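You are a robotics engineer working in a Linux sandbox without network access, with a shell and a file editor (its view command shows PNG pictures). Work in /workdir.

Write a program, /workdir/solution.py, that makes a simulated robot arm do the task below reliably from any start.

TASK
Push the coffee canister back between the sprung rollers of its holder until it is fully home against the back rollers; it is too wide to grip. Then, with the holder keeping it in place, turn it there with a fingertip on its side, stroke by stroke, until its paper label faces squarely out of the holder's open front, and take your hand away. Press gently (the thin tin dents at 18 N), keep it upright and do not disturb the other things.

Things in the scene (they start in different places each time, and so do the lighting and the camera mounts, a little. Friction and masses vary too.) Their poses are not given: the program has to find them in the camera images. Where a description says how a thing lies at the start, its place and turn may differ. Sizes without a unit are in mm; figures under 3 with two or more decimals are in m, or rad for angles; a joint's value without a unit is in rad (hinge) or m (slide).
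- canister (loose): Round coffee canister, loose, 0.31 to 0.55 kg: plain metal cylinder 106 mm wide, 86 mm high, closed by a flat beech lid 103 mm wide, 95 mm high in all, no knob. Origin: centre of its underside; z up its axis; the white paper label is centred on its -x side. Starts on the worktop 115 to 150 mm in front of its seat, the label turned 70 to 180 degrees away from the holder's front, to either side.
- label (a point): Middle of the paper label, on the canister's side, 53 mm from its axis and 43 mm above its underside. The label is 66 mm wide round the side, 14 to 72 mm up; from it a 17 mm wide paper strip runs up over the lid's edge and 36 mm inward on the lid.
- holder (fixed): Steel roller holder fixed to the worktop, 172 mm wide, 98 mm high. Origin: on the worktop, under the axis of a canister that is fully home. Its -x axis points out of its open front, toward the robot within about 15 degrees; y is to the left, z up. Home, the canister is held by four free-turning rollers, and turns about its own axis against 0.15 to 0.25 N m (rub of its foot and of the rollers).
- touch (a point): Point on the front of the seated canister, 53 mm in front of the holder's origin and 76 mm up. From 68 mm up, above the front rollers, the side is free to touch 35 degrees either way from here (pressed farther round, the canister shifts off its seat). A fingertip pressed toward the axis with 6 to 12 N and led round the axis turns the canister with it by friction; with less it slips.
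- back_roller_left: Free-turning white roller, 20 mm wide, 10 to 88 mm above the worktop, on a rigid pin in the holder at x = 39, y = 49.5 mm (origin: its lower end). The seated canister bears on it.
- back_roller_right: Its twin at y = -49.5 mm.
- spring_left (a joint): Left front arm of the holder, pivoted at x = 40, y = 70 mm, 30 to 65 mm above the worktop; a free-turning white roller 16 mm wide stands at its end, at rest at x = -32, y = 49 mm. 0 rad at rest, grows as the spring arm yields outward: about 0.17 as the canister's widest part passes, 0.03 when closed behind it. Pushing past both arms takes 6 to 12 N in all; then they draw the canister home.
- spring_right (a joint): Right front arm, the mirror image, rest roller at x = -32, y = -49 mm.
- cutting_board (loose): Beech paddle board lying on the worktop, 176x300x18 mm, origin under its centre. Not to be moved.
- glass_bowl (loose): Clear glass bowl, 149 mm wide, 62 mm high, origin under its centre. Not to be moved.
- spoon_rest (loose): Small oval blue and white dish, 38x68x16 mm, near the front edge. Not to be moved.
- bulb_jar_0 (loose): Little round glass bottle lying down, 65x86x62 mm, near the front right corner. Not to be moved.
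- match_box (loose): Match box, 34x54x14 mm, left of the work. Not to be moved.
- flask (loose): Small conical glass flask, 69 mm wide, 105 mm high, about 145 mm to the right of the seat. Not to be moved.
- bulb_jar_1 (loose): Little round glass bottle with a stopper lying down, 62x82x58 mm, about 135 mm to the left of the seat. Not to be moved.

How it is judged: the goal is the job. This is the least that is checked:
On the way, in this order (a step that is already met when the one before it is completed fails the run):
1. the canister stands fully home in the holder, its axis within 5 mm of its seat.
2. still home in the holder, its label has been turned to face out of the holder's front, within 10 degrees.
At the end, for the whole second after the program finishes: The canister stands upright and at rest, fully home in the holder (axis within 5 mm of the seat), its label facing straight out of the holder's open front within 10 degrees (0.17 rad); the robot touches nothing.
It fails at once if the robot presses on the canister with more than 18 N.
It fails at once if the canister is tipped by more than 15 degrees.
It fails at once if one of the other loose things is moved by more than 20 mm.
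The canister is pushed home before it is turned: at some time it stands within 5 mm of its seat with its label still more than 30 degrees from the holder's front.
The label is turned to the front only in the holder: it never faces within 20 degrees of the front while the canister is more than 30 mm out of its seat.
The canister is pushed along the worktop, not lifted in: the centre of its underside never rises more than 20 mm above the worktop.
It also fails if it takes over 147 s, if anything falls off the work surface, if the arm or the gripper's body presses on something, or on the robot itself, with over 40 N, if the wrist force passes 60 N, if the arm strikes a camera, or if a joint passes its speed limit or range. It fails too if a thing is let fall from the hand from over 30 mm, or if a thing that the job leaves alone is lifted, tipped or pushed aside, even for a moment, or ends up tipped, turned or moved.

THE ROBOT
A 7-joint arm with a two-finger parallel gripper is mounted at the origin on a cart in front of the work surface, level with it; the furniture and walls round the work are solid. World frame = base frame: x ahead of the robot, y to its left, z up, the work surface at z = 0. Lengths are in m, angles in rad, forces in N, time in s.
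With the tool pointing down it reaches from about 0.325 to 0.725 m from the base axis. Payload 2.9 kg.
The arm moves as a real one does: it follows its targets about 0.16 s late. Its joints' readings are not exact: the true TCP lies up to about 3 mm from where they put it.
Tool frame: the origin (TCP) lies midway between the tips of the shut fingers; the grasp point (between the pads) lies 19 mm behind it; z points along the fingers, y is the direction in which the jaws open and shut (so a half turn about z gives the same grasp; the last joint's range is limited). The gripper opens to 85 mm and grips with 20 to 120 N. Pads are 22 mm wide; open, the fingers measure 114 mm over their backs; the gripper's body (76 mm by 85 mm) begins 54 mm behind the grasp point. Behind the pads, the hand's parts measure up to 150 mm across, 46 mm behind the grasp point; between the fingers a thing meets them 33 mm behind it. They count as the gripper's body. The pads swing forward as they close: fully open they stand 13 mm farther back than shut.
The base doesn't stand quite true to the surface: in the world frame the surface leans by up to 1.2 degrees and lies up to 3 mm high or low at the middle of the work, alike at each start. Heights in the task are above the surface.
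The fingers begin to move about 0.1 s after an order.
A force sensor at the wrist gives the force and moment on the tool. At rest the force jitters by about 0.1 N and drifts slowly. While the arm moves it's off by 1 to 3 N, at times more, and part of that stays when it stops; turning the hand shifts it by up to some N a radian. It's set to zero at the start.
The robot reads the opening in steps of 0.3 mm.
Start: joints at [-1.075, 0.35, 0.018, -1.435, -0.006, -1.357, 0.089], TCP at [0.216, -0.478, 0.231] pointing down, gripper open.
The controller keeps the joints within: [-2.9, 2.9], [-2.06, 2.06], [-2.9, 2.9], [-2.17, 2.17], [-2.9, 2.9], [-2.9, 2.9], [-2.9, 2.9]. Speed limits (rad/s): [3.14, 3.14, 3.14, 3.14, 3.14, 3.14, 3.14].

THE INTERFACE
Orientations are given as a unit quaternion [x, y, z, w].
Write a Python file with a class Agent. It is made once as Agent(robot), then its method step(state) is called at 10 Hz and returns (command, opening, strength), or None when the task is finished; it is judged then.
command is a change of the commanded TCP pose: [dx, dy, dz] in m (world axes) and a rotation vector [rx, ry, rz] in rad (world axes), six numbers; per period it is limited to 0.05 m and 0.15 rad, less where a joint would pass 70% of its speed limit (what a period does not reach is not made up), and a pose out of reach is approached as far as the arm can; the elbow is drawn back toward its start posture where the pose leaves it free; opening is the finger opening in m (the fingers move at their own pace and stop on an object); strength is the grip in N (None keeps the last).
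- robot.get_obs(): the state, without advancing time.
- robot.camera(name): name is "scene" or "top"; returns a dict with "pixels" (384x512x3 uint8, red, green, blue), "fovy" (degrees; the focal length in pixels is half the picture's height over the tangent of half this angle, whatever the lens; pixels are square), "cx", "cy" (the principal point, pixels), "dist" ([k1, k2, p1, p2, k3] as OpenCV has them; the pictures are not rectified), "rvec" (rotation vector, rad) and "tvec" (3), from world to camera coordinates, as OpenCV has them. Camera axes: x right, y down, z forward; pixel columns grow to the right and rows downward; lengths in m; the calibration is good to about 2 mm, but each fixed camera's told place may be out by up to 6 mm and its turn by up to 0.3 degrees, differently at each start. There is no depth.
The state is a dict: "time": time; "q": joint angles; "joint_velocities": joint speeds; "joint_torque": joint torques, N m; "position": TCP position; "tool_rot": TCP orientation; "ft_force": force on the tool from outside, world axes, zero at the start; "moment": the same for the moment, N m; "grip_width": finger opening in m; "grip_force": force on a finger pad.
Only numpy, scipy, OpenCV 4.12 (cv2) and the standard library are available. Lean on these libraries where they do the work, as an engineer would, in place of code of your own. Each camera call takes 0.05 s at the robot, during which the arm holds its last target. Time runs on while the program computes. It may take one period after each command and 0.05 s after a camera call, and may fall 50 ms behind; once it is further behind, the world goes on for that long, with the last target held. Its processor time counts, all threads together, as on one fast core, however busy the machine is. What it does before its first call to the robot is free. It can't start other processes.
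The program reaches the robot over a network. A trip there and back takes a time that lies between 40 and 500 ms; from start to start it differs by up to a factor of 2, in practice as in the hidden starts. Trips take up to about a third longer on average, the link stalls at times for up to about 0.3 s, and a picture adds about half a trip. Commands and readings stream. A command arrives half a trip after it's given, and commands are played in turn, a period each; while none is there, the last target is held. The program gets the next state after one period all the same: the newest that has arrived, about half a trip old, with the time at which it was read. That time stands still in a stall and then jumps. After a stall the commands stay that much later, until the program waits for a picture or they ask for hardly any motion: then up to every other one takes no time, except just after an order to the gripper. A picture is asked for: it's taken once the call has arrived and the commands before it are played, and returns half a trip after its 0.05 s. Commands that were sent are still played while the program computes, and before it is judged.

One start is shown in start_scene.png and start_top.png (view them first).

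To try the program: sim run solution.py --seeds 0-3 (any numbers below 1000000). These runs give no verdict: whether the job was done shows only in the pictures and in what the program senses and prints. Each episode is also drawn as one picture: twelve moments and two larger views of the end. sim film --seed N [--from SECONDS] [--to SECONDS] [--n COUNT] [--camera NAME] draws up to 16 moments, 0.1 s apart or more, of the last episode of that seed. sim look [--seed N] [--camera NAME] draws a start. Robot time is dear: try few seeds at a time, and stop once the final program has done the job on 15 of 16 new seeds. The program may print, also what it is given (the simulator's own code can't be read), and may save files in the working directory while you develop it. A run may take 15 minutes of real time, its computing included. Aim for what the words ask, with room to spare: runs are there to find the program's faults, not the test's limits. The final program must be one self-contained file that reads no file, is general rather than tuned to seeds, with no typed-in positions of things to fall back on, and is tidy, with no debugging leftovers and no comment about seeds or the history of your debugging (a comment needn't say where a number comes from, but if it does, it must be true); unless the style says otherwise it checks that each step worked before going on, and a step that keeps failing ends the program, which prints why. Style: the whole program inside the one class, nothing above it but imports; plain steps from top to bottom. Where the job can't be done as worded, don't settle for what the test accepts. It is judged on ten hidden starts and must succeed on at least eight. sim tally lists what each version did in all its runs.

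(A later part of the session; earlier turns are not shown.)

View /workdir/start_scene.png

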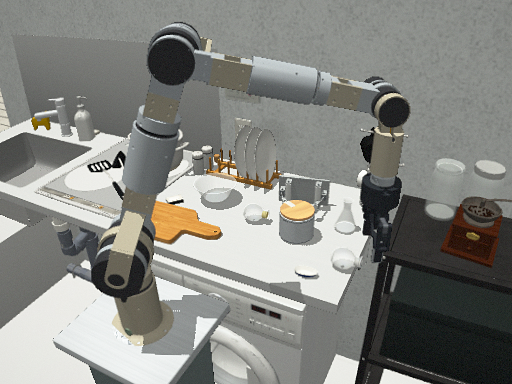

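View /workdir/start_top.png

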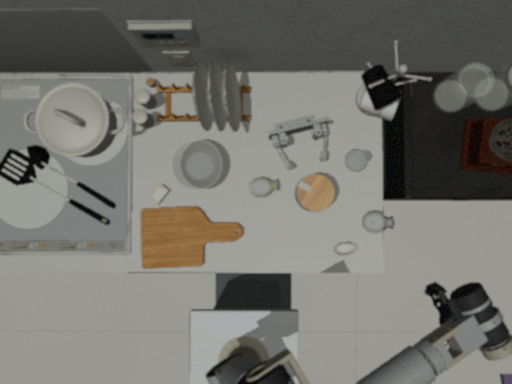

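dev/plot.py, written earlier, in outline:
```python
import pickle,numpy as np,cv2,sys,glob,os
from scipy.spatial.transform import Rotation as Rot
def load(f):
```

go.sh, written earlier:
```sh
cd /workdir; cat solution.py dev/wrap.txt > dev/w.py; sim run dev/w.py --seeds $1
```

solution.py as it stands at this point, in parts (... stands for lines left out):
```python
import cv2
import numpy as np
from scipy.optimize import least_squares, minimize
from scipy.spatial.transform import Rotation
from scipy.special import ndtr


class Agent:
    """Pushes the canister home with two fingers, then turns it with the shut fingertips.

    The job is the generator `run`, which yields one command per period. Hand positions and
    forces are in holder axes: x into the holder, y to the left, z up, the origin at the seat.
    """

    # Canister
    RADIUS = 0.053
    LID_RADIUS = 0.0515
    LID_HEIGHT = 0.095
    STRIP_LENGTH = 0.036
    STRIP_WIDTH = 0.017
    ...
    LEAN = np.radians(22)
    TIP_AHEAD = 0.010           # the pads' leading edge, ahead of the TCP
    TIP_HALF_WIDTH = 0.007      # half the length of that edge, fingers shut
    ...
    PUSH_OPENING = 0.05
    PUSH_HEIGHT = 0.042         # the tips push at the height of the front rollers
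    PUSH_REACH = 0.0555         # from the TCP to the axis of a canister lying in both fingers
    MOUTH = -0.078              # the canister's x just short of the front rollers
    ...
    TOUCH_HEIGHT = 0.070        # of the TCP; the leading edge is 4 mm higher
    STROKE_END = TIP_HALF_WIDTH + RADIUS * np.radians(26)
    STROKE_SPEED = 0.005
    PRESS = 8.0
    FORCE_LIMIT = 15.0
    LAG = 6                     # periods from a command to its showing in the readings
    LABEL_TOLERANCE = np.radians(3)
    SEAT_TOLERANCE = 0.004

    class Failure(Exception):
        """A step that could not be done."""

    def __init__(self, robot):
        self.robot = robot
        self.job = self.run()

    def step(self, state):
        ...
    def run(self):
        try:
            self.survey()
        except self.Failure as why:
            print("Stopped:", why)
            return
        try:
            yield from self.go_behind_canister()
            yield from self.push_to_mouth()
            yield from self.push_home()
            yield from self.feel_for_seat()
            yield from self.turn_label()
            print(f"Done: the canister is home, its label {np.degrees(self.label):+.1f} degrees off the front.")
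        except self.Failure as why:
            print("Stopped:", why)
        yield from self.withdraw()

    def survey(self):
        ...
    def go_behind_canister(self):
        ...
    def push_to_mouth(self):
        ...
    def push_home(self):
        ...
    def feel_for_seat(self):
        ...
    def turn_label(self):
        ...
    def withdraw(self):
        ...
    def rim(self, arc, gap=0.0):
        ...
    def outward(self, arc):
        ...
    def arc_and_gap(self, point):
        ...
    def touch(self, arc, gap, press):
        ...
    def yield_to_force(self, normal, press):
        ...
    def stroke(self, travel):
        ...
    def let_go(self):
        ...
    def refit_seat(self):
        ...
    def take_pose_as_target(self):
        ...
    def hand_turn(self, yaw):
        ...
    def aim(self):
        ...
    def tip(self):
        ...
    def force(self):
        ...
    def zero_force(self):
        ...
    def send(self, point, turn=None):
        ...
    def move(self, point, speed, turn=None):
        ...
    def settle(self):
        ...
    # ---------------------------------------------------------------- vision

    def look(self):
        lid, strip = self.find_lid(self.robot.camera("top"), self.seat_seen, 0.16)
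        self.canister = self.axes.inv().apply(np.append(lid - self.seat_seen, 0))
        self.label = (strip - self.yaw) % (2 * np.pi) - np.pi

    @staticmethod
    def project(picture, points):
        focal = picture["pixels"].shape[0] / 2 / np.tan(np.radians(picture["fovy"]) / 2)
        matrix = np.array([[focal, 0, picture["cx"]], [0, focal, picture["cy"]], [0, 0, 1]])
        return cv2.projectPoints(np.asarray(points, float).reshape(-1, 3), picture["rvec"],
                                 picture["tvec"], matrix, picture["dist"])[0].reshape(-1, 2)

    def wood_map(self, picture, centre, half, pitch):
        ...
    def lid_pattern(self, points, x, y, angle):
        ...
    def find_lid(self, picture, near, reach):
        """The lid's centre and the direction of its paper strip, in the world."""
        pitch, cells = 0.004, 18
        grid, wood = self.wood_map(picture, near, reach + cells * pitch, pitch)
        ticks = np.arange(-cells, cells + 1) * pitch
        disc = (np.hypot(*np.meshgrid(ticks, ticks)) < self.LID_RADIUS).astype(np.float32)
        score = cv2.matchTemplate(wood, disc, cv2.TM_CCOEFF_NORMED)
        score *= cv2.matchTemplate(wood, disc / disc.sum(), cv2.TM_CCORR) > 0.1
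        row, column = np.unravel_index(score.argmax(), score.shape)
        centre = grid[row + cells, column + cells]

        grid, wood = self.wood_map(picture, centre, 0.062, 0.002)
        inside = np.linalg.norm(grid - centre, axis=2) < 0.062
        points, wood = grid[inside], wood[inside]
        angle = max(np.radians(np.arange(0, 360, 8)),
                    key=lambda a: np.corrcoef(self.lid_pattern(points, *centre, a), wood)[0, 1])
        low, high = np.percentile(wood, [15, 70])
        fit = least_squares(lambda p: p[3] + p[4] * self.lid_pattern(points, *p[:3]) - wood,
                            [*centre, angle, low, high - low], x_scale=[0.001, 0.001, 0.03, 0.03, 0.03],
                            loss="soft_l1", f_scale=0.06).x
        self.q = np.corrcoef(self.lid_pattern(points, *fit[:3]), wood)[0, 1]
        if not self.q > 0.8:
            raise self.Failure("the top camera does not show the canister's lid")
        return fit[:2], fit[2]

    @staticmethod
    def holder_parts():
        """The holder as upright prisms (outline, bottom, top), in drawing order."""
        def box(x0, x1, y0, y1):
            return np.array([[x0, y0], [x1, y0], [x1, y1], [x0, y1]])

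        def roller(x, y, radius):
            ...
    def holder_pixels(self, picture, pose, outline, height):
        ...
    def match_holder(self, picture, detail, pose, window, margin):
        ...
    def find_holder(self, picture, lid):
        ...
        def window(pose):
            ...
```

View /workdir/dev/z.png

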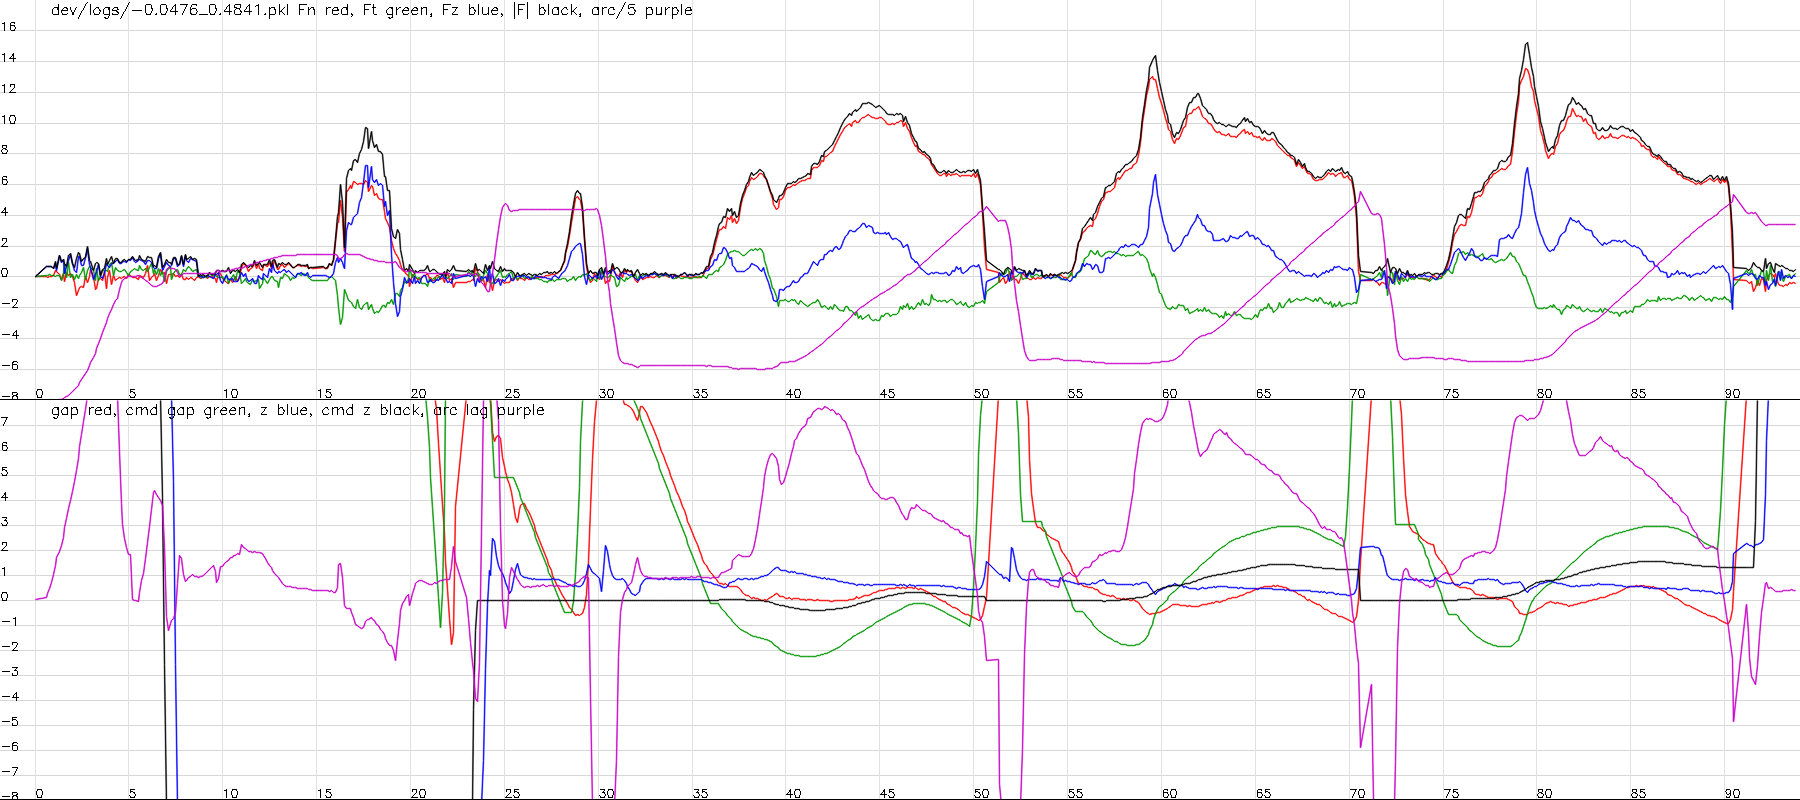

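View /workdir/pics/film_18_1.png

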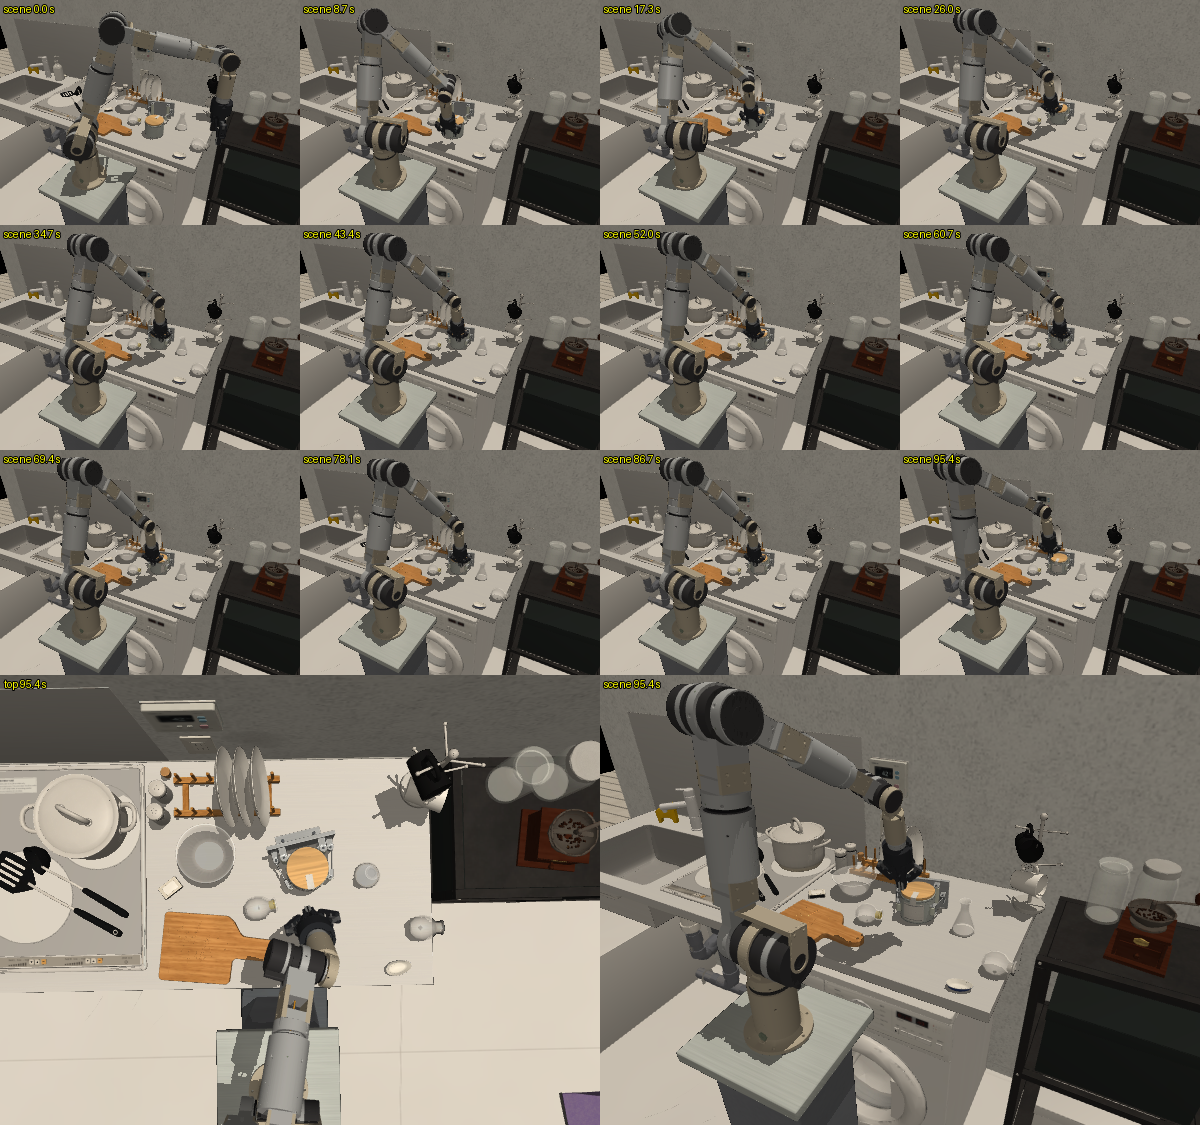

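```bash
cd /workdir; cat > dev/det.py <<'E'
import sys;sys.path.insert(0,'dev')
from plot import *
np.set_printoptions(suppress=True,linewidth=220)
d=load('dev/logs/%s.pkl'%sys.argv[1]);a,b,k=map(float,sys.argv[2:5])
I=np.where((d['t']>a)&(d['t']<b))[0][::int(k)];q0=d['L'][I[0]]['st']['q']
for i in I:
    st=d['L'][i]['st'];print('%.1f'%d['t'][i],d['tag'][i][-6:],(d['aim'][i]*1e3).round(1),(d['tip'][i]*1e3).round(1),d['F'][i].round(1),((st['q']-q0)*1e3).round(1),st['joint_torque'][:6].round(1))
E
python3 dev/det.py -0.0476_0.4841 74 84 2;python3 dev/det.py -0.0476_0.4841 14 21 2
```

```text
74.1 /touch [-61.5 -25.9  70. ] [-61.7 -26.6  70.8] [ 0.2 -0.   0. ] [0. 0. 0. 0. 0. 0. 0.] [ -0.  -14.1   1.7  13.8  -1.5   0.2]
74.3 /touch [-61.1 -25.7  70. ] [-61.7 -26.5  70.8] [ 0.2 -0.2 -0. ] [-0.   0.   0.3 -0.1 -0.6  0.   1. ] [ -0.2 -13.4   1.7  14.3  -1.5   0.4]
74.5 /touch [-60.7 -25.6  70. ] [-61.6 -26.5  70.8] [-0.  -0.1 -0.1] [-0.   0.   0.7  0.  -1.4 -0.   2.4] [ -0.2 -11.8   1.7  15.4  -1.5   0.6]
74.7 /touch [-60.3 -25.5  70. ] [-61.1 -26.7  70.8] [ 0.2 -0.1 -0.1] [-0.   0.9  1.1  1.2 -2.   0.   3.7] [  0.4 -13.1   1.7  14.6  -1.5   0.8]
74.9 /touch [-60.  -25.3  70. ] [-60.8 -26.7  70.7] [ 0.1 -0.1  0.2] [-0.   1.3  1.5  1.8 -2.8  0.   5. ] [  1.3 -13.    1.7  14.6  -1.5   1.1]
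75.1 /touch [-59.6 -25.2  70. ] [-60.6 -26.8  70.7] [-0.3  0.1  0.3] [-0.   1.7  1.8  2.2 -3.5 -0.   6.2] [  2.6 -13.    1.7  14.8  -1.5   1.4]
75.3 /touch [-59.2 -25.1  70. ] [-60.4 -26.6  70.7] [-1.   0.1  0.5] [ 0.6  2.   1.9  2.6 -4.3 -0.1  4.2] [  2.8 -13.    2.   15.   -1.4   1.8]
75.5 /touch [-59.2 -25.1  70. ] [-60.1 -26.5  70.7] [-2.1 -0.6  1.2] [ 1.3  2.4  2.   3.1 -5.3 -0.1  1.5] [  3.3 -12.8   2.4  15.3  -1.2   2.2]
75.7 /touch [-59.2 -25.1  70. ] [-59.9 -26.5  70.6] [-3.1 -0.1  1.7] [ 2.   2.8  1.6  3.5 -5.8  0.3  6.7] [  3.4 -12.8   2.6  15.8  -1.2   2.2]
75.9 /touch [-59. -25.  70.] [-59.8 -26.6  70.6] [-3.7  0.2  1.8] [ 2.7  3.2  1.   3.9 -6.2  0.3  9.6] [  3.3 -12.9   2.7  16.1  -1.2   2.5]
76.1 /touch [-58.9 -24.9  70. ] [-59.6 -26.9  70.7] [-3.7  0.3  1.3] [ 2.7  3.3  0.8  4.1 -6.5  0.8 11. ] [  3.1 -13.    2.6  16.3  -1.2   2.5]
76.3 /touch [-58.7 -24.9  70. ] [-59.6 -27.   70.7] [-4.3  0.   1.3] [ 2.7  3.3  1.4  4.2 -8.6  1.  11.7] [  2.8 -13.2   2.9  16.5  -1.1   2.5]
76.5 /touch [-58.6 -24.8  70. ] [-59.5 -27.1  70.7] [-4.4 -0.3  1.8] [  2.6   3.3   3.1   4.2 -14.2   1.1  12.5] [  2.7 -13.    3.   17.    0.3   2.6]
76.7 /touch [-58.4 -24.8  70.1] [-59.3 -27.1  70.8] [-5.3 -0.6  1.3] [  2.5   3.3   3.3   4.5 -14.3   0.9  13.1] [  2.7 -12.6   3.6  17.    1.2   2.7]
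76.9 /touch [-58.3 -24.7  70.1] [-59.3 -27.1  70.8] [-5.4 -0.8  1.3] [  2.5   3.3   3.4   4.6 -14.3   0.9  13.8] [  2.8 -12.3   4.   17.1   1.    2.7]
77.1 /touch [-58.2 -24.7  70.1] [-59.3 -27.1  70.8] [-5.6 -0.6  1.1] [  2.5   3.3   3.3   4.7 -14.3   0.9  14.4] [  2.9 -12.1   4.3  17.2   0.9   2.7]
77.3 /touch [-58.2 -24.7  70.1] [-59.2 -27.1  70.8] [-6.  -1.2  1.1] [  2.5   3.3   3.6   4.7 -14.4   0.9  14.9] [  2.9 -11.9   4.2  17.3   0.7   2.7]
77.5 /touch [-58.1 -24.7  70.1] [-59.2 -27.   70.8] [-6.3 -1.4  1.3] [  2.4   3.3   3.7   4.7 -14.4   0.9  15.4] [  2.8 -11.8   4.3  17.4   0.6   2.7]
77.7 stroke [-58.1 -24.5  70.1] [-59.2 -27.   70.8] [-6.6 -1.6  1.4] [  2.4   3.3   3.8   4.7 -14.4   0.9  15.8] [  2.8 -11.7   4.5  17.6   0.5   2.7]
77.9 stroke [-58.2 -24.1  70.1] [-59.1 -27.   70.8] [-6.7 -1.6  1.3] [  2.4   3.3   3.9   4.7 -14.5   0.9  16.2] [  2.7 -11.6   4.6  17.6   0.4   2.8]
78.1 stroke [-58.5 -23.2  70.1] [-59.2 -27.   70.7] [-7.  -1.6  2.5] [  2.3   3.7   3.9   4.7 -14.5   0.9  16.6] [  2.6 -12.7   4.9  17.7   0.3   2.8]
78.3 stroke [-58.8 -22.2  70.1] [-59.1 -27.   70.7] [-6.9 -1.6  2.6] [  2.3   3.7   4.    4.8 -14.5   0.9  17.1] [  3.2 -13.5   5.1  17.1   0.1   2.9]
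78.5 stroke [-59.1 -21.3  70.2] [-59.1 -27.   70.7] [-7.2 -1.4  2.8] [  2.4   3.7   4.    4.7 -14.5   1.3  18. ] [  4.5 -15.6   5.1  15.8   0.1   2.9]
78.7 stroke [-59.4 -20.3  70.2] [-59.  -27.1  70.7] [-8.1 -1.9  2.5] [  2.6   3.7   3.9   4.7 -14.6   1.9  19.4] [  5.5 -18.7   4.9  13.6  -0.1   3. ]
78.9 stroke [-59.7 -19.7  70.2] [-58.8 -26.9  70.7] [-10.2  -3.1   3.1] [  3.6   3.7   3.6   4.5 -14.8   2.5  21.4] [  6.8 -22.5   4.5  10.7  -0.3   3.2]
79.1 stroke [-60.  -19.6  70.3] [-58.6 -26.8  70.7] [-11.8  -4.    3.4] [  4.3   3.7   3.4   4.4 -15.    3.1  23.3] [  7.8 -25.9   4.2   8.4  -0.4   3.3]
79.3 stroke [-60.4 -19.6  70.4] [-58.6 -26.6  70.5] [-12.1  -4.8   5.5] [  5.4   3.5   3.2   3.3 -16.3   5.1  25.2] [  8.5 -29.2   3.9   7.8  -0.1   3. ]
79.5 stroke [-60.9 -19.7  70.5] [-58.7 -26.4  70.3] [-12.4  -5.2   7.1] [  6.    3.5   3.2   2.3 -16.6   6.4  38.9] [  8.8 -30.2   3.7   7.4  -0.1   2.8]
79.7 stroke [-61.3 -19.7  70.6] [-58.8 -26.4  70.5] [-11.1  -5.5   5.6] [  6.1   2.8   3.2   1.6 -16.6   7.2  39.1] [  8.5 -30.5   3.7   7.3  -0.    2.6]
79.9 stroke [-61.6 -19.6  70.7] [-58.9 -26.3  70.5] [-10.   -5.8   4.3] [  6.2   2.2   3.3   0.8 -16.6   7.8  39.2] [  7.8 -31.1   3.8   7.1   0.1   2.3]
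80.1 stroke [-61.8 -19.3  70.7] [-59.  -26.2  70.6] [-8.9 -5.7  3.3] [  6.2   1.6   3.4   0.1 -16.5   8.3  39.2] [  7.1 -31.5   3.8   7.    0.2   2.2]
80.3 stroke [-62.2 -18.6  70.7] [-59.2 -25.9  70.7] [-7.8 -5.2  2.6] [  6.4   0.8   3.5  -0.8 -16.4   8.4  38.3] [  6.6 -31.8   3.8   6.9   0.3   2.1]
80.5 stroke [-62.5 -17.6  70.8] [-59.4 -25.7  70.7] [-7.  -4.8  2.1] [  6.5   0.3   3.6  -1.4 -16.3   8.3  38.1] [  6.8 -32.    3.7   6.8   0.4   2.1]
80.7 stroke [-62.8 -16.7  70.8] [-59.7 -25.3  70.7] [-6.8 -4.5  1.6] [  7.   -0.4   3.6  -2.4 -16.3   8.4  38.1] [  6.8 -32.    3.5   6.8   0.4   2.3]
80.9 stroke [-63.1 -15.7  70.8] [-59.9 -24.6  70.7] [-6.9 -4.3  1.7] [  8.1  -1.4   3.6  -4.  -16.3   9.3  38.1] [  6.9 -32.    3.2   6.9   0.3   2.1]
81.1 stroke [-63.3 -14.8  70.8] [-60.3 -23.3  70.7] [-7.6 -4.7  2.1] [ 10.1  -3.1   3.6  -6.5 -16.3  10.1  39.8] [  7.1 -31.8   2.7   7.1   0.2   2.2]
81.3 stroke [-63.6 -13.8  70.8] [-60.6 -22.2  70.7] [-8.3 -5.   2.8] [ 12.   -4.5   3.5  -8.7 -16.4  10.8  41.6] [  7.3 -31.6   2.2   7.2   0.    2.4]
81.5 stroke [-63.9 -12.9  70.9] [-60.9 -20.9  70.6] [-9.  -4.6  2.9] [ 14.   -5.9   3.5 -10.9 -16.4  11.5  43.5] [  7.4 -31.4   1.7   7.3  -0.2   2.5]
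81.7 stroke [-64.1 -12.3  70.9] [-61.2 -19.6  70.6] [-9.7 -4.4  3.5] [ 16.2  -7.4   3.5 -13.2 -16.4  12.2  45.3] [  7.5 -31.2   1.1   7.5  -0.3   2.6]
81.9 stroke [-64.3 -12.   71. ] [-61.5 -18.3  70.5] [-10.3  -4.1   3.7] [ 18.2  -8.8   3.5 -15.3 -16.5  12.8  47.1] [  7.6 -31.    0.6   7.6  -0.4   2.8]
82.1 stroke [-64.4 -11.5  71. ] [-61.8 -17.3  70.6] [-9.8 -4.1  3.5] [ 20.4 -10.    2.9 -17.2 -16.4  13.5  48.7] [  7.3 -31.    0.9   7.7  -0.5   2.8]
82.3 stroke [-64.6 -11.   71.1] [-62.  -16.6  70.6] [-9.9 -3.8  3.6] [ 22.  -10.9   2.6 -18.5 -16.4  14.   49.9] [  7.2 -31.    0.8   7.7  -0.6   2.9]
82.5 stroke [-64.8 -10.4  71.1] [-62.1 -16.   70.6] [-9.6 -3.9  3.2] [ 23.1 -11.6   2.3 -19.5 -16.4  14.4  50.6] [  7.1 -31.2   0.7   7.7  -0.7   2.8]
82.7 stroke [-65.   -9.8  71.2] [-62.3 -15.5  70.6] [-9.5 -3.6  3.1] [ 24.4 -12.3   2.  -20.5 -16.3  14.8  51.4] [  7.  -31.3   0.6   7.7  -0.7   2.8]
82.9 stroke [-65.1  -8.9  71.2] [-62.4 -14.8  70.6] [-9.3 -3.6  3. ] [ 25.8 -13.1   1.7 -21.6 -16.3  15.1  52.3] [  6.9 -31.3   0.5   7.8  -0.7   2.8]
83.1 stroke [-65.3  -7.9  71.2] [-62.5 -14.2  70.6] [-9.  -3.5  2.6] [ 27.3 -13.9   1.5 -22.7 -17.1  15.7  53.4] [  6.7 -31.4   0.4   7.8  -0.5   2.8]
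83.3 stroke [-65.4  -6.9  71.3] [-62.7 -13.3  70.6] [-8.6 -3.3  2.3] [ 29.2 -14.8   1.2 -24.  -17.3  16.2  54.8] [  6.6 -31.4   0.3   7.8  -0.5   2.9]
83.5 stroke [-65.5  -5.9  71.3] [-62.8 -12.3  70.6] [-8.9 -3.2  2. ] [ 31.5 -15.8   0.7 -25.7 -17.6  17.   56.6] [  6.5 -31.4   0.2   7.9  -0.5   2.9]
83.7 stroke [-65.5  -4.9  71.3] [-63.  -11.2  70.6] [-8.9 -2.8  2.1] [ 34.2 -16.9   0.1 -27.4 -18.   17.7  58.8] [  6.4 -31.4   0.1   7.9  -0.6   3. ]
83.9 stroke [-65.6  -3.9  71.3] [-63.1 -10.1  70.6] [-9.2 -2.8  2.2] [ 36.9 -18.   -0.4 -29.1 -18.5  18.5  61.2] [  6.3 -31.3   0.1   8.   -0.6   3.1]
14.1 settle [-138.7    8.5   42. ] [-138.4    7.4   42.9] [-0.8  0.1  0.2] [0. 0. 0. 0. 0. 0. 0.] [  2.6 -11.6  -1.2  12.8   1.4  -0.4]
14.3 settle [-138.7    8.5   42. ] [-138.1    7.3   42.8] [-0.7  0.2  0.1] [ 0.3  0.5  0.   0.6 -0.   0.   0.8] [  2.7 -11.5  -1.2  12.8   1.4  -0.7]
14.5 settle [-138.7    8.5   42. ] [-138.1    7.3   42.9] [-0.7  0.1  0.3] [ 0.3  0.5  0.1  0.7 -0.   0.1  0.9] [  2.6 -11.5  -1.2  12.8   1.4  -1. ]
14.7 settle [-138.7    8.5   42. ] [-138.1    7.5   42.9] [-0.6 -0.2 -0. ] [ 0.3  0.5 -0.   0.8  0.  -0.7  1. ] [  2.7 -11.5  -1.2  12.7   1.3  -0.8]
15.4 h_home [-136.3    8.4   42. ] [-138.     7.6   42.9] [-0.6 -0.2  0.1] [ 0.3  0.6  0.   0.9 -0.  -0.9  1. ] [  2.8 -11.4  -1.1  12.7   1.4  -0.9]
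15.6 h_home [-133.9    8.4   42. ] [-138.1    7.5   42.9] [-0.5 -0.2  0. ] [ 0.3  0.5  0.   0.9 -0.  -0.9  1. ] [  2.9 -11.4  -1.   12.7   1.4  -0.9]
15.8 h_home [-131.5    8.4   42. ] [-137.2    7.6   42.8] [-0.8  0.   0. ] [ 0.6  2.   0.5  2.7 -0.  -1.4  2.7] [  2.8 -11.6  -1.1  12.8   1.4  -0.8]
16.0 h_home [-129.1    8.4   42. ] [-135.2    7.7   42.8] [-2.3 -0.2  0.9] [ 1.4  5.1  1.7  6.9 -0.2 -2.3  6.7] [  3.  -11.7  -0.8  13.3   1.1  -0.8]
16.2 h_home [-126.7    8.1   42. ] [-132.7    6.1   42.9] [-3.6 -2.   0.9] [ 1.2  8.1  3.4 11.8 -0.4  1.5 12.8] [  3.1 -12.    0.1  13.5   0.4  -1.3]
16.4 h_home [-124.3    7.5   42. ] [-130.2    6.3   43. ] [-3.9 -2.6  1. ] [ 1.  10.3  6.5 16.1 -0.5  1.6 18.8] [  2.  -12.1   0.5  13.9  -0.8  -1.7]
16.6 h_home [-121.9    7.3   42. ] [-127.7    8.1   42.8] [-5.5 -1.1  3. ] [ 1.2 11.8 12.3 20.9 -6.1 -0.6 25.4] [ -1.  -11.8   0.3  14.3  -0.5  -0.9]
16.8 h_home [-119.5    7.    42. ] [-125.9    7.7   42.8] [-6.  -1.5  3.4] [ -2.3  12.8  17.8  25.3 -11.   -0.6  32. ] [ -0.4 -11.8   0.7  14.3  -0.5  -0.4]
17.0 h_home [-117.1    6.6   42. ] [-123.5    7.7   42.8] [-6.2 -1.9  3.9] [ -6.8  13.2  25.5  30.4 -17.1  -0.6  40.1] [ -0.3 -11.8   1.   14.3  -0.4   0.4]
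17.2 h_home [-114.7    6.3   42. ] [-121.2    7.6   42.8] [-6.  -1.4  4.1] [-11.6  13.2  34.1  34.9 -23.8   1.   48.8] [ -0.3 -13.    1.1  14.2  -0.5   0.8]
17.4 h_home [-112.3    5.9   42. ] [-118.8    7.    42.6] [-6.1 -2.1  5.2] [-17.2  13.2  43.7  39.5 -31.5   4.3  58. ] [ -0.2 -15.3   1.3  13.8  -0.5   0.7]
17.6 h_home [-109.9    5.5   42. ] [-116.4    6.4   42.4] [-6.3 -1.7  7.3] [-23.6  13.1  54.3  44.1 -40.1   8.   67.8] [ -0.2 -18.7   1.6  13.3  -0.5   0.6]
17.8 h_home [-107.5    5.1   42. ] [-114.4    5.9   41.8] [-5.6 -2.1  5.8] [-30.   13.2  65.2  48.  -49.   11.7  77.7] [ -0.1 -22.6   1.6  13.2  -0.5   0.6]
18.0 h_home [-105.1    4.8   42. ] [-112.3    5.5   40.9] [-5.9 -2.   6.3] [-38.   13.2  78.4  51.9 -59.5  16.1  88.9] [ -0.2 -27.9   1.5  13.3  -0.5   0.6]
18.2 h_home [-102.7    4.3   42. ] [-110.2    5.3   40.2] [-5.4 -2.2  6.3] [-45.7  12.7  91.4  55.5 -70.   20.4 100. ] [ -0.3 -30.2   1.5  13.3  -0.6   0.6]
18.4 h_home [-100.3    3.9   42. ] [-107.7    5.    40.2] [-5.  -2.1  6.1] [-54.3  10.2 105.9  59.2 -81.6  25.1 111.9] [ -0.4 -30.4   1.3  13.1  -0.6   0.7]
18.6 h_home [-97.9   3.5  42. ] [-105.     4.9   40.1] [-4.3 -1.8  4.5] [-63.9   7.5 121.7  62.9 -94.2  30.1 124.8] [ -0.5 -31.1   1.   13.1  -0.7   0.7]
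18.8 h_home [-95.5   3.1  42. ] [-102.5    4.8   40. ] [-3.6 -1.6  4. ] [ -73.6    4.8  137.8   66.3 -106.9   34.9  137.4] [ -0.8 -31.4   0.7  13.1  -0.8   0.8]
19.0 h_home [-93.1   2.8  42. ] [-99.8   4.6  40.1] [-2.4 -1.5  1.4] [ -84.3    0.6  155.3   69.2 -121.3   41.1  151.3] [ -1.1 -32.3   0.1  13.5  -1.    0.9]
19.2 h_home [-90.7   2.5  42. ] [-97.7   4.9  41. ] [-1.5 -1.1 -1.7] [ -95.2   -5.5  172.    71.2 -135.3   44.4  164.4] [ -1.5 -33.7  -0.5  14.3  -1.1   1.3]
19.4 h_home [-88.3   2.3  42. ] [-94.9   3.2  42.1] [-1.  -1.3 -2.2] [-106.8  -10.7  188.6   74.2 -150.1   52.3  178.5] [ -1.4 -33.9  -0.4  14.5  -1.    1.3]
19.6 h_home [-85.9   2.1  42. ] [-91.5   2.3  43. ] [-0.4 -0.7 -0.8] [-117.8  -14.9  205.7   78.  -164.6   58.9  192.5] [ -1.8 -33.1  -0.6  13.5  -1.2   1.3]
19.8 h_home [-83.5   2.   42. ] [-89.2   1.9  43.1] [-0.2 -0.4 -0.3] [-128.6  -18.2  223.    80.4 -179.5   64.6  207.2] [ -1.9 -32.9  -0.6  13.3  -1.3   1.3]
20.0 h_home [-81.1   2.1  42. ] [-86.3   2.3  43.1] [ 0.6  0.5 -0.1] [-138.8  -20.8  238.9   82.5 -187.2   69.6  221. ] [ -2.  -32.9  -0.7  13.2  -1.5   1.3]
20.2 h_home [-78.7   2.1  42. ] [-84.4   1.6  42.9] [-0.   0.2  0. ] [-151.   -24.   258.4   84.8 -208.6   75.7  238.1] [ -2.  -33.   -0.6  13.3  -1.3   1.3]
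20.4 h_home [-76.3   2.1  42. ] [-82.3   1.4  42.8] [ 0.1 -0.1 -0.2] [-161.1  -26.8  275.1   86.8 -224.7   80.8  252.9] [ -2.  -33.1  -0.5  13.3  -1.3   1.3]
20.6 h_home [-73.9   2.1  42. ] [-80.    1.3  42.8] [ 0.  -0.4 -0.1] [-171.4  -29.5  292.3   88.8 -240.7   86.   268.4] [ -2.  -33.2  -0.4  13.4  -1.4   1.3]
20.8 h_home [-71.5   2.   42. ] [-77.7   1.3  42.8] [-0.1 -0.4  0.1] [-181.3  -32.   308.8   90.7 -255.7   90.8  283.4] [ -2.  -33.3  -0.4  13.4  -1.4   1.3]
21.0 h_home [-69.1   1.9  42. ] [-75.3   1.3  42.8] [ 0.1 -0.1 -0.3] [-192.1  -34.5  326.5   92.9 -271.7   95.7  299.5] [ -2.  -33.4  -0.3  13.5  -1.4   1.4]
```

```bash
cd /workdir; cat > dev/head.py <<'E'
import cv2
import numpy as np
from scipy.optimize import least_squares, minimize
from scipy.spatial.transform import Rotation
from scipy.special import ndtr


class Agent:
    """Pushes the canister home with two fingers, then turns it with the shut fingertips.

    The job is the generator `run`, which yields one command per period. Hand positions and
    forces are in holder axes: x into the holder, y to the left, z up, the origin at the seat.
    """

    # Canister
    RADIUS = 0.053
    LID_RADIUS = 0.0515
    LID_HEIGHT = 0.095
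    STRIP_LENGTH = 0.036
    STRIP_WIDTH = 0.017

    # Pushing. The hand leans back so that only the tips touch; near the base it can lean little.
    START_LEAN = np.radians(5)
    PUSH_LEAN = np.radians(12)
    PUSH_OPENING = 0.05
    PUSH_HEIGHT = 0.046         # level with the front rollers, so the push does not tip the canister
    PUSH_REACH = 0.0565         # from the TCP to the axis of a canister lying in both fingers
    MOUTH = -0.078              # the canister's x just short of the front rollers

    # Turning. The hand leans farther back, which leaves the lid in the top camera's view.
    TURN_LEAN = np.radians(22)
    TOUCH_HEIGHT = 0.070        # of the TCP; the pads' leading edge is 4 mm higher
    TIP_AHEAD = 0.010           # that edge lies this far ahead of the TCP
    TIP_HALF_WIDTH = 0.005      # and touches up to this far to either side
    LONGEST_STROKE = 0.058      # keeps the contact within 26 degrees of the front
    STROKE_SPEED = 0.005
    PRESS = 7.5
    DEAD_BAND = 0.0024          # travel lost to joint friction when the arm reverses along its reach

    FORCE_LIMIT = 14.5
    LABEL_TOLERANCE = np.radians(3)
    SEAT_TOLERANCE = 0.004
    LAST_STROKE_TIME = 122.0

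    class Failure(Exception):
        """A step that could not be done."""

    def __init__(self, robot):
        self.robot = robot
        self.state = None
        self.opening = self.PUSH_OPENING
        self.job = self.run()

    def step(self, state):
        if self.state is not None and state["time"] <= self.state["time"]:
            return np.zeros(6), self.opening, None      # the link has stalled: do not move blind
        self.state = state
        return next(self.job, None)

    # ---------------------------------------------------------------- the job

    def run(self):
        try:
            self.survey()
        except self.Failure as why:
            print("Stopped:", why)
            return
        try:
            yield from self.go_behind_canister()
            yield from self.push_to_mouth()
            yield from self.push_home()
            yield from self.feel_for_seat()
            yield from self.turn_label()
            print(f"Done: the canister is home, its label {np.degrees(self.label):+.1f} degrees off the front.")
        except self.Failure as why:
            print("Stopped:", why)
        yield from self.withdraw()

    def survey(self):
        """Finds the canister anywhere in the arm's reach, and the holder behind it."""
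        picture = self.robot.camera("top")
        lid, _ = self.find_lid(picture, np.array([0.5, 0.0]), 0.4)
        self.seat_seen, self.yaw = self.find_holder(picture, lid)
        self.axes = Rotation.from_euler("z", self.yaw)
        self.seat = np.append(self.seat_seen, 0)
        self.canister = self.axes.inv().apply(np.append(lid - self.seat_seen, 0))
        self.take_pose_as_target()
        self.zero_force()

    def go_behind_canister(self):
        heading = (self.MOUTH + 0.02, 0, 0) - self.canister
        behind = self.canister - (self.PUSH_REACH + 0.022) * heading / np.linalg.norm(heading)
        turn = self.hand_turn(self.START_LEAN, np.arctan2(heading[1], heading[0]))
        yield from self.move(behind + (0, 0, 0.15), 0.22, turn)
        yield from self.settle()
        self.take_pose_as_target()
        self.zero_force()
        yield from self.move(behind + (0, 0, self.PUSH_HEIGHT), 0.07, turn, force_limit=6.0)
        yield from self.settle()
        self.zero_force()

    def push_to_mouth(self):
        """Slides the canister up to the rollers; lying in both fingers, it shows the camera's offset."""
        yield from self.move((self.MOUTH - self.PUSH_REACH, 0, self.PUSH_HEIGHT), 0.025,
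                             self.hand_turn(self.PUSH_LEAN), force_limit=10.0)
        yield from self.settle()
        held = self.tip() + (self.PUSH_REACH, 0, 0)
        yield from self.move(self.aim() - (0.025, 0, 0), 0.06)
        self.look()
        offset = (held - self.canister) * (1, 1, 0)
        if np.linalg.norm(offset) > 0.025:
            raise self.Failure("the canister did not follow the fingers")
        self.seat += self.axes.apply(offset)

    def push_home(self):
        """Pushes past the rollers, which draw the canister in; if they do not, pushes all the way."""
        for last in (-0.012, 0.004):
            yield from self.move(self.canister + (-self.PUSH_REACH - 0.004, 0, self.PUSH_HEIGHT), 0.05,
                                 self.hand_turn(self.PUSH_LEAN))
            yield from self.settle()
            self.zero_force()
            while (depth := self.aim()[0] + self.PUSH_REACH) < last:
                force = self.force()
                near_home = depth > -0.012
                if np.linalg.norm(force) > (6.0 if near_home else self.FORCE_LIMIT + 1):
                    break
                advance = 0.0002 if near_home else np.interp(np.linalg.norm(force), [7, 12], [0.001, 0.0003])
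                yield self.send(self.aim() + (advance, 0.00004 * force[1], 0.00003 * force[2]))
            yield from self.move(self.aim() - (0.025, 0, 0), 0.06, self.hand_turn(self.TURN_LEAN))
            self.look()
            if self.is_home():
                return
        raise self.Failure("the canister does not go home between the rollers")

    def feel_for_seat(self):
        """Touches the canister where the strokes will end; the first stroke touches the other side."""
        self.opening = 0.0
        self.contacts = []
        yield from self.move(self.rim(0, 0.015), 0.06)
        yield from self.touch(np.sign(self.label) * 0.022, 0.007, 3.0)
        yield from self.let_go()

    def turn_label(self):
        gap, failures = 0.005, 0
        while abs(self.label) > self.LABEL_TOLERANCE:
            if self.state["time"] > self.LAST_STROKE_TIME:
                raise self.Failure(f"out of time, the label {np.degrees(self.label):+.1f} degrees off the front")
            before = self.label
            travel = before * self.RADIUS
            travel /= np.ceil(abs(travel) / self.LONGEST_STROKE)
            yield from self.touch(-travel / 2, gap, self.PRESS - 1.5)
            yield from self.stroke(travel)
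            yield from self.let_go()
            self.look()
            if not self.is_home():
                raise self.Failure("the canister has left its seat")
            failures = failures + 1 if abs(self.label) > abs(before) - 0.2 * abs(travel) / self.RADIUS else 0
            if failures == 3:
                raise self.Failure("three strokes running did not bring the label nearer the front")
            gap = 0.003

    def withdraw(self):
        yield from self.move(self.aim() - (0.02, 0, 0), 0.08)
        yield from self.move(self.aim() + (0, 0, 0.08), 0.15)
        yield from self.settle()

    # ---------------------------------------------------------------- the fingertip on the canister
    # A place on the canister's side is an "arc": the TCP's path from the front, positive to the left.

    def outward(self, arc):
        angle = (arc - np.clip(arc, -self.TIP_HALF_WIDTH, self.TIP_HALF_WIDTH)) / self.RADIUS
        return np.array([-np.cos(angle), np.sin(angle), 0])

    def rim(self, arc, gap=0.0):
        """Where the TCP is when the fingertip stands `gap` off the seated canister."""
        flat = np.clip(arc, -self.TIP_HALF_WIDTH, self.TIP_HALF_WIDTH)
        return (-self.TIP_AHEAD, flat, self.TOUCH_HEIGHT) + (self.RADIUS + gap) * self.outward(arc)

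    def arc_and_gap(self, point):
        """The inverse of `rim`."""
        flat = np.clip(point[..., 1], -self.TIP_HALF_WIDTH, self.TIP_HALF_WIDTH)
        front, left = -point[..., 0] - self.TIP_AHEAD, point[..., 1] - flat
        return flat + self.RADIUS * np.arctan2(left, front), np.hypot(front, left) - self.RADIUS

    def touch(self, arc, gap, press):
        """Goes round to `arc`, creeps in from `gap` away and builds up the force `press`."""
        start, _ = self.arc_and_gap(self.aim())
        for place in np.linspace(start, arc, int(abs(arc - start) / 0.005) + 2):
            yield self.send(self.rim(place, 0.011))
        yield from self.move(self.rim(arc, gap), 0.03)
        yield from self.settle()
        self.zero_force()
        normal = self.outward(arc)
        while self.force() @ normal < 1.2:
            if self.arc_and_gap(self.aim())[1] < -0.012:
                raise self.Failure("the fingertip does not find the canister")
            yield self.send(self.aim() - 0.00018 * normal)
        for _ in range(4):
            yield self.send(self.aim())
        for _ in range(60):
            if self.force() @ normal > press:
                break
            yield self.send(self.aim() + self.regulate(normal, press + 1.5))
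        else:
            raise self.Failure("the canister gives way under the fingertip")
        self.contacts += [self.state["position"]] * 10
        self.refit_seat()

    def regulate(self, normal, press):
        """One period's correction toward `press` on the canister and a slight load downward."""
        force = self.force()
        excess = max(np.linalg.norm(force) - 11.0, 0)
        return normal * (2e-5 * (force @ normal - press) + 5e-5 * excess) + (0, 0, 1.5e-5 * (force[2] - 1.0))

    def stroke(self, travel):
        """Leads the pressed fingertip round the axis; ends early if the force grows too large."""
        side = np.sign(travel)
        arcs = [self.arc_and_gap(self.tip())[0]] * 6    # six periods: about the lag of the readings
        goal = arcs[0] + travel
        reach = self.axes.inv().apply(self.target * (1, 1, 0))
        reach /= np.linalg.norm(reach)
        slack = 0.0
        for count in range(220):
            arc = self.arc_and_gap(self.tip())[0]
            ahead = arc + side * max(side * (arc - arcs[-6]), 0)
            arcs.append(arc)
            normal = self.outward(arc)
            pressing = self.force() @ normal
            if side * (goal - ahead) < 0.0003 or np.linalg.norm(self.force()) > self.FORCE_LIMIT:
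                break
            if pressing > 4:
                self.contacts.append(self.state["position"])
            tangent = side * np.cross(self.outward(ahead), (0, 0, 1))
            wanted = np.interp(tangent @ reach, [-0.08, 0.12], [-self.DEAD_BAND, 0])
            take_up = np.clip(wanted - slack, -0.0005, 0.0002)
            slack += take_up
            pace = min(np.interp(pressing - self.PRESS, [-4, -2, 1.5, 3.5], [0.3, 1, 1, 0.2]),
                       np.interp(count, [0, 20], [0.1, 1]),
                       np.interp(side * (goal - ahead), [0, 0.005], [0.35, 1]))
            yield self.send(self.aim() + 0.1 * self.STROKE_SPEED * pace * tangent + take_up * reach
                            + self.regulate(normal, self.PRESS))
        self.refit_seat()

    def let_go(self):
        arc, _ = self.arc_and_gap(self.tip())
        yield from self.move(self.aim() + 0.011 * self.outward(arc), 0.03)

    def refit_seat(self):
        """Moves the seat, in the arm's own reckoning, to fit all places touched so far."""
        points = self.axes.inv().apply(np.array(self.contacts) - self.seat)
        fit = least_squares(lambda c: np.append(self.arc_and_gap(points - np.append(c, 0))[1], 0.3 * c),
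                            np.zeros(2), x_scale=0.001)
        self.seat += self.axes.apply(np.append(fit.x, 0))

    # ---------------------------------------------------------------- the arm

    def take_pose_as_target(self):
        self.target = np.array(self.state["position"])
        self.target_turn = Rotation.from_quat(self.state["tool_rot"])

    def hand_turn(self, lean, yaw=0.0):
        """Fingers down and toward the holder, the jaws opening sideways."""
        return Rotation.from_euler("ZYX", [self.yaw + yaw, -lean, np.pi])

    def aim(self):
        """The commanded TCP position."""
        return self.axes.inv().apply(self.target - self.seat)

    def tip(self):
        """The measured TCP position."""
        return self.axes.inv().apply(self.state["position"] - self.seat)

    def force(self):
        return self.axes.inv().apply(self.state["ft_force"] - self.bias)

    def zero_force(self):
        self.bias = np.array(self.state["ft_force"])

    def send(self, point, turn=None):
        """The command that takes the target to this pose."""
        target = self.seat + self.axes.apply(point)
        turn = self.target_turn if turn is None else turn
        command = np.append(target - self.target, (turn * self.target_turn.inv()).as_rotvec())
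        self.target, self.target_turn = target, turn
        return command, self.opening, None

    def move(self, point, speed, turn=None, force_limit=np.inf):
        """A straight move with a soft start and stop."""
        start, start_turn = self.aim(), self.target_turn
        swing = np.zeros(3) if turn is None else (turn * start_turn.inv()).as_rotvec()
        seconds = 1.5 * max(np.linalg.norm(point - start) / speed, np.linalg.norm(swing) / 0.6)
        for share in np.linspace(0, 1, int(10 * seconds) + 2)[1:]:
            if np.linalg.norm(self.force()) > force_limit:
                raise self.Failure("the hand met something in its way")
            share = share * share * (3 - 2 * share)
            yield self.send(start + share * (point - start), Rotation.from_rotvec(share * swing) * start_turn)

    def settle(self):
        """Waits until the readings show the hand at rest."""
        seen = []
        while len(seen) < 9 or (len(seen) < 25 and np.linalg.norm(seen[-1] - seen[-3]) > 0.0004):
            yield self.send(self.aim())
            seen.append(self.tip())

    # ---------------------------------------------------------------- vision

    def is_home(self):
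        return np.linalg.norm(self.canister) < self.SEAT_TOLERANCE

    def look(self):
        """Updates the canister's place and its label's angle from the holder's front."""
        lid, strip = self.find_lid(self.robot.camera("top"), self.seat_seen, 0.16)
        self.canister = self.axes.inv().apply(np.append(lid - self.seat_seen, 0))
        self.label = (strip - self.yaw) % (2 * np.pi) - np.pi

E
python3 - <<'E'
s=open('/workdir/solution.py').read()
tail=s[s.index("    @staticmethod\n    def project"):]
tail=tail.replace("""        self.q = np.corrcoef(self.lid_pattern(points, *fit[:3]), wood)[0, 1]
        if not self.q > 0.8:""","""        if not np.corrcoef(self.lid_pattern(points, *fit[:3]), wood)[0, 1] > 0.8:""")
open('/workdir/solution.py','w').write(open('/workdir/dev/head.py').read()+tail)
E
sh dev/go.sh 1-4;python3 dev/plot.py 4
```

View /workdir/dev/z.png

```text
seed 1: ran (96.35 s, 0.11 s of it while the program computed)
  peaks (forces smoothed over 0.04 s; joint_speed as a share of its limit): {'wrist_N': 11.3, 'joint_speed': 0.17}
  printed:
    t15.7 can [-82.2  10.9] label 170.3 seat-seen [0. 0.]
    t25.9 can [-1.6 -0.3] label 163.3 seat-seen [  4.2 -10.9]
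    t54.8 can [-1.4 -0.3] label 111.5 seat-seen [ 4.7 -9.4]
    t72.9 can [-1.2 -0.4] label 57.1 seat-seen [ 4.8 -9.6]
    t92.0 can [-0.8 -0.5] label 0.1 seat-seen [ 4.8 -9.6]
    Done: the canister is home, its label +0.1 degrees off the front.
    log -0.0476_0.4841 yaw 12.6 seat [ 0.565 -0.082  0.   ]
seed 2: ran (94.71 s, 0.12 s of it while the program computed)
  peaks (forces smoothed over 0.04 s; joint_speed as a share of its limit): {'wrist_N': 9.09, 'joint_speed': 0.19}
  printed:
    t15.6 can [-75.3   1.8] label -162.1 seat-seen [0. 0.]
    t25.4 can [-1.7 -0.4] label -163.6 seat-seen [-2.2 -1.2]
    t52.8 can [-1.5 -0.5] label -108.7 seat-seen [-3.  -1.3]
    t70.9 can [-1.1 -0.5] label -53.9 seat-seen [-3.  -1.2]
    t90.0 can [-0.7 -0.1] label 1.3 seat-seen [-3.  -1.2]
    Done: the canister is home, its label +1.3 degrees off the front.
    log -0.0366_0.5025 yaw 9.8 seat [ 0.561 -0.145  0.   ]
seed 3: ran (80.98 s, 0.17 s of it while the program computed)
  peaks (forces smoothed over 0.04 s; joint_speed as a share of its limit): {'wrist_N': 11.2, 'joint_speed': 0.15}
  printed:
    t16.2 can [-79.9  -2.5] label 102.9 seat-seen [0. 0.]
    t26.2 can [-3.   1.3] label 106.3 seat-seen [2.1 2.9]
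    t55.2 can [-2.8  1.4] label 57.3 seat-seen [0.3 5.6]
    t76.7 can [-2.5  1.2] label -0.0 seat-seen [0.3 5.5]
    Done: the canister is home, its label -0.0 degrees off the front.
    log -0.0462_0.4968 yaw 2.4 seat [ 0.59  -0.154  0.   ]
seed 4: ran (95.94 s, 0.14 s of it while the program computed)
  peaks (forces smoothed over 0.04 s; joint_speed as a share of its limit): {'wrist_N': 13.27, 'joint_speed': 0.18}
  printed:
    t15.2 can [-87.3   3.5] label 115.4 seat-seen [0. 0.]
    t26.1 can [-1.6  1. ] label 114.0 seat-seen [ 9.3 -3. ]
    t54.7 can [-1.6  0.9] label 64.0 seat-seen [ 8.7 -0.2]
    t73.3 can [-1.3  1.1] label 27.5 seat-seen [ 8.8 -0.6]
    t91.3 can [-1.2  1. ] label -1.7 seat-seen [ 8.8 -0.8]
    Done: the canister is home, its label -1.7 degrees off the front.
    log -0.0441_0.5232 yaw -12.0 seat [ 0.629 -0.215  0.   ]
seed 1 drawn, picture: /workdir/pics/film_22_1.png
seed 2 drawn, picture: /workdir/pics/film_22_2.png
seed 3 drawn, picture: /workdir/pics/film_22_3.png
seed 4 drawn, picture: /workdir/pics/film_22_4.png
4 run
```

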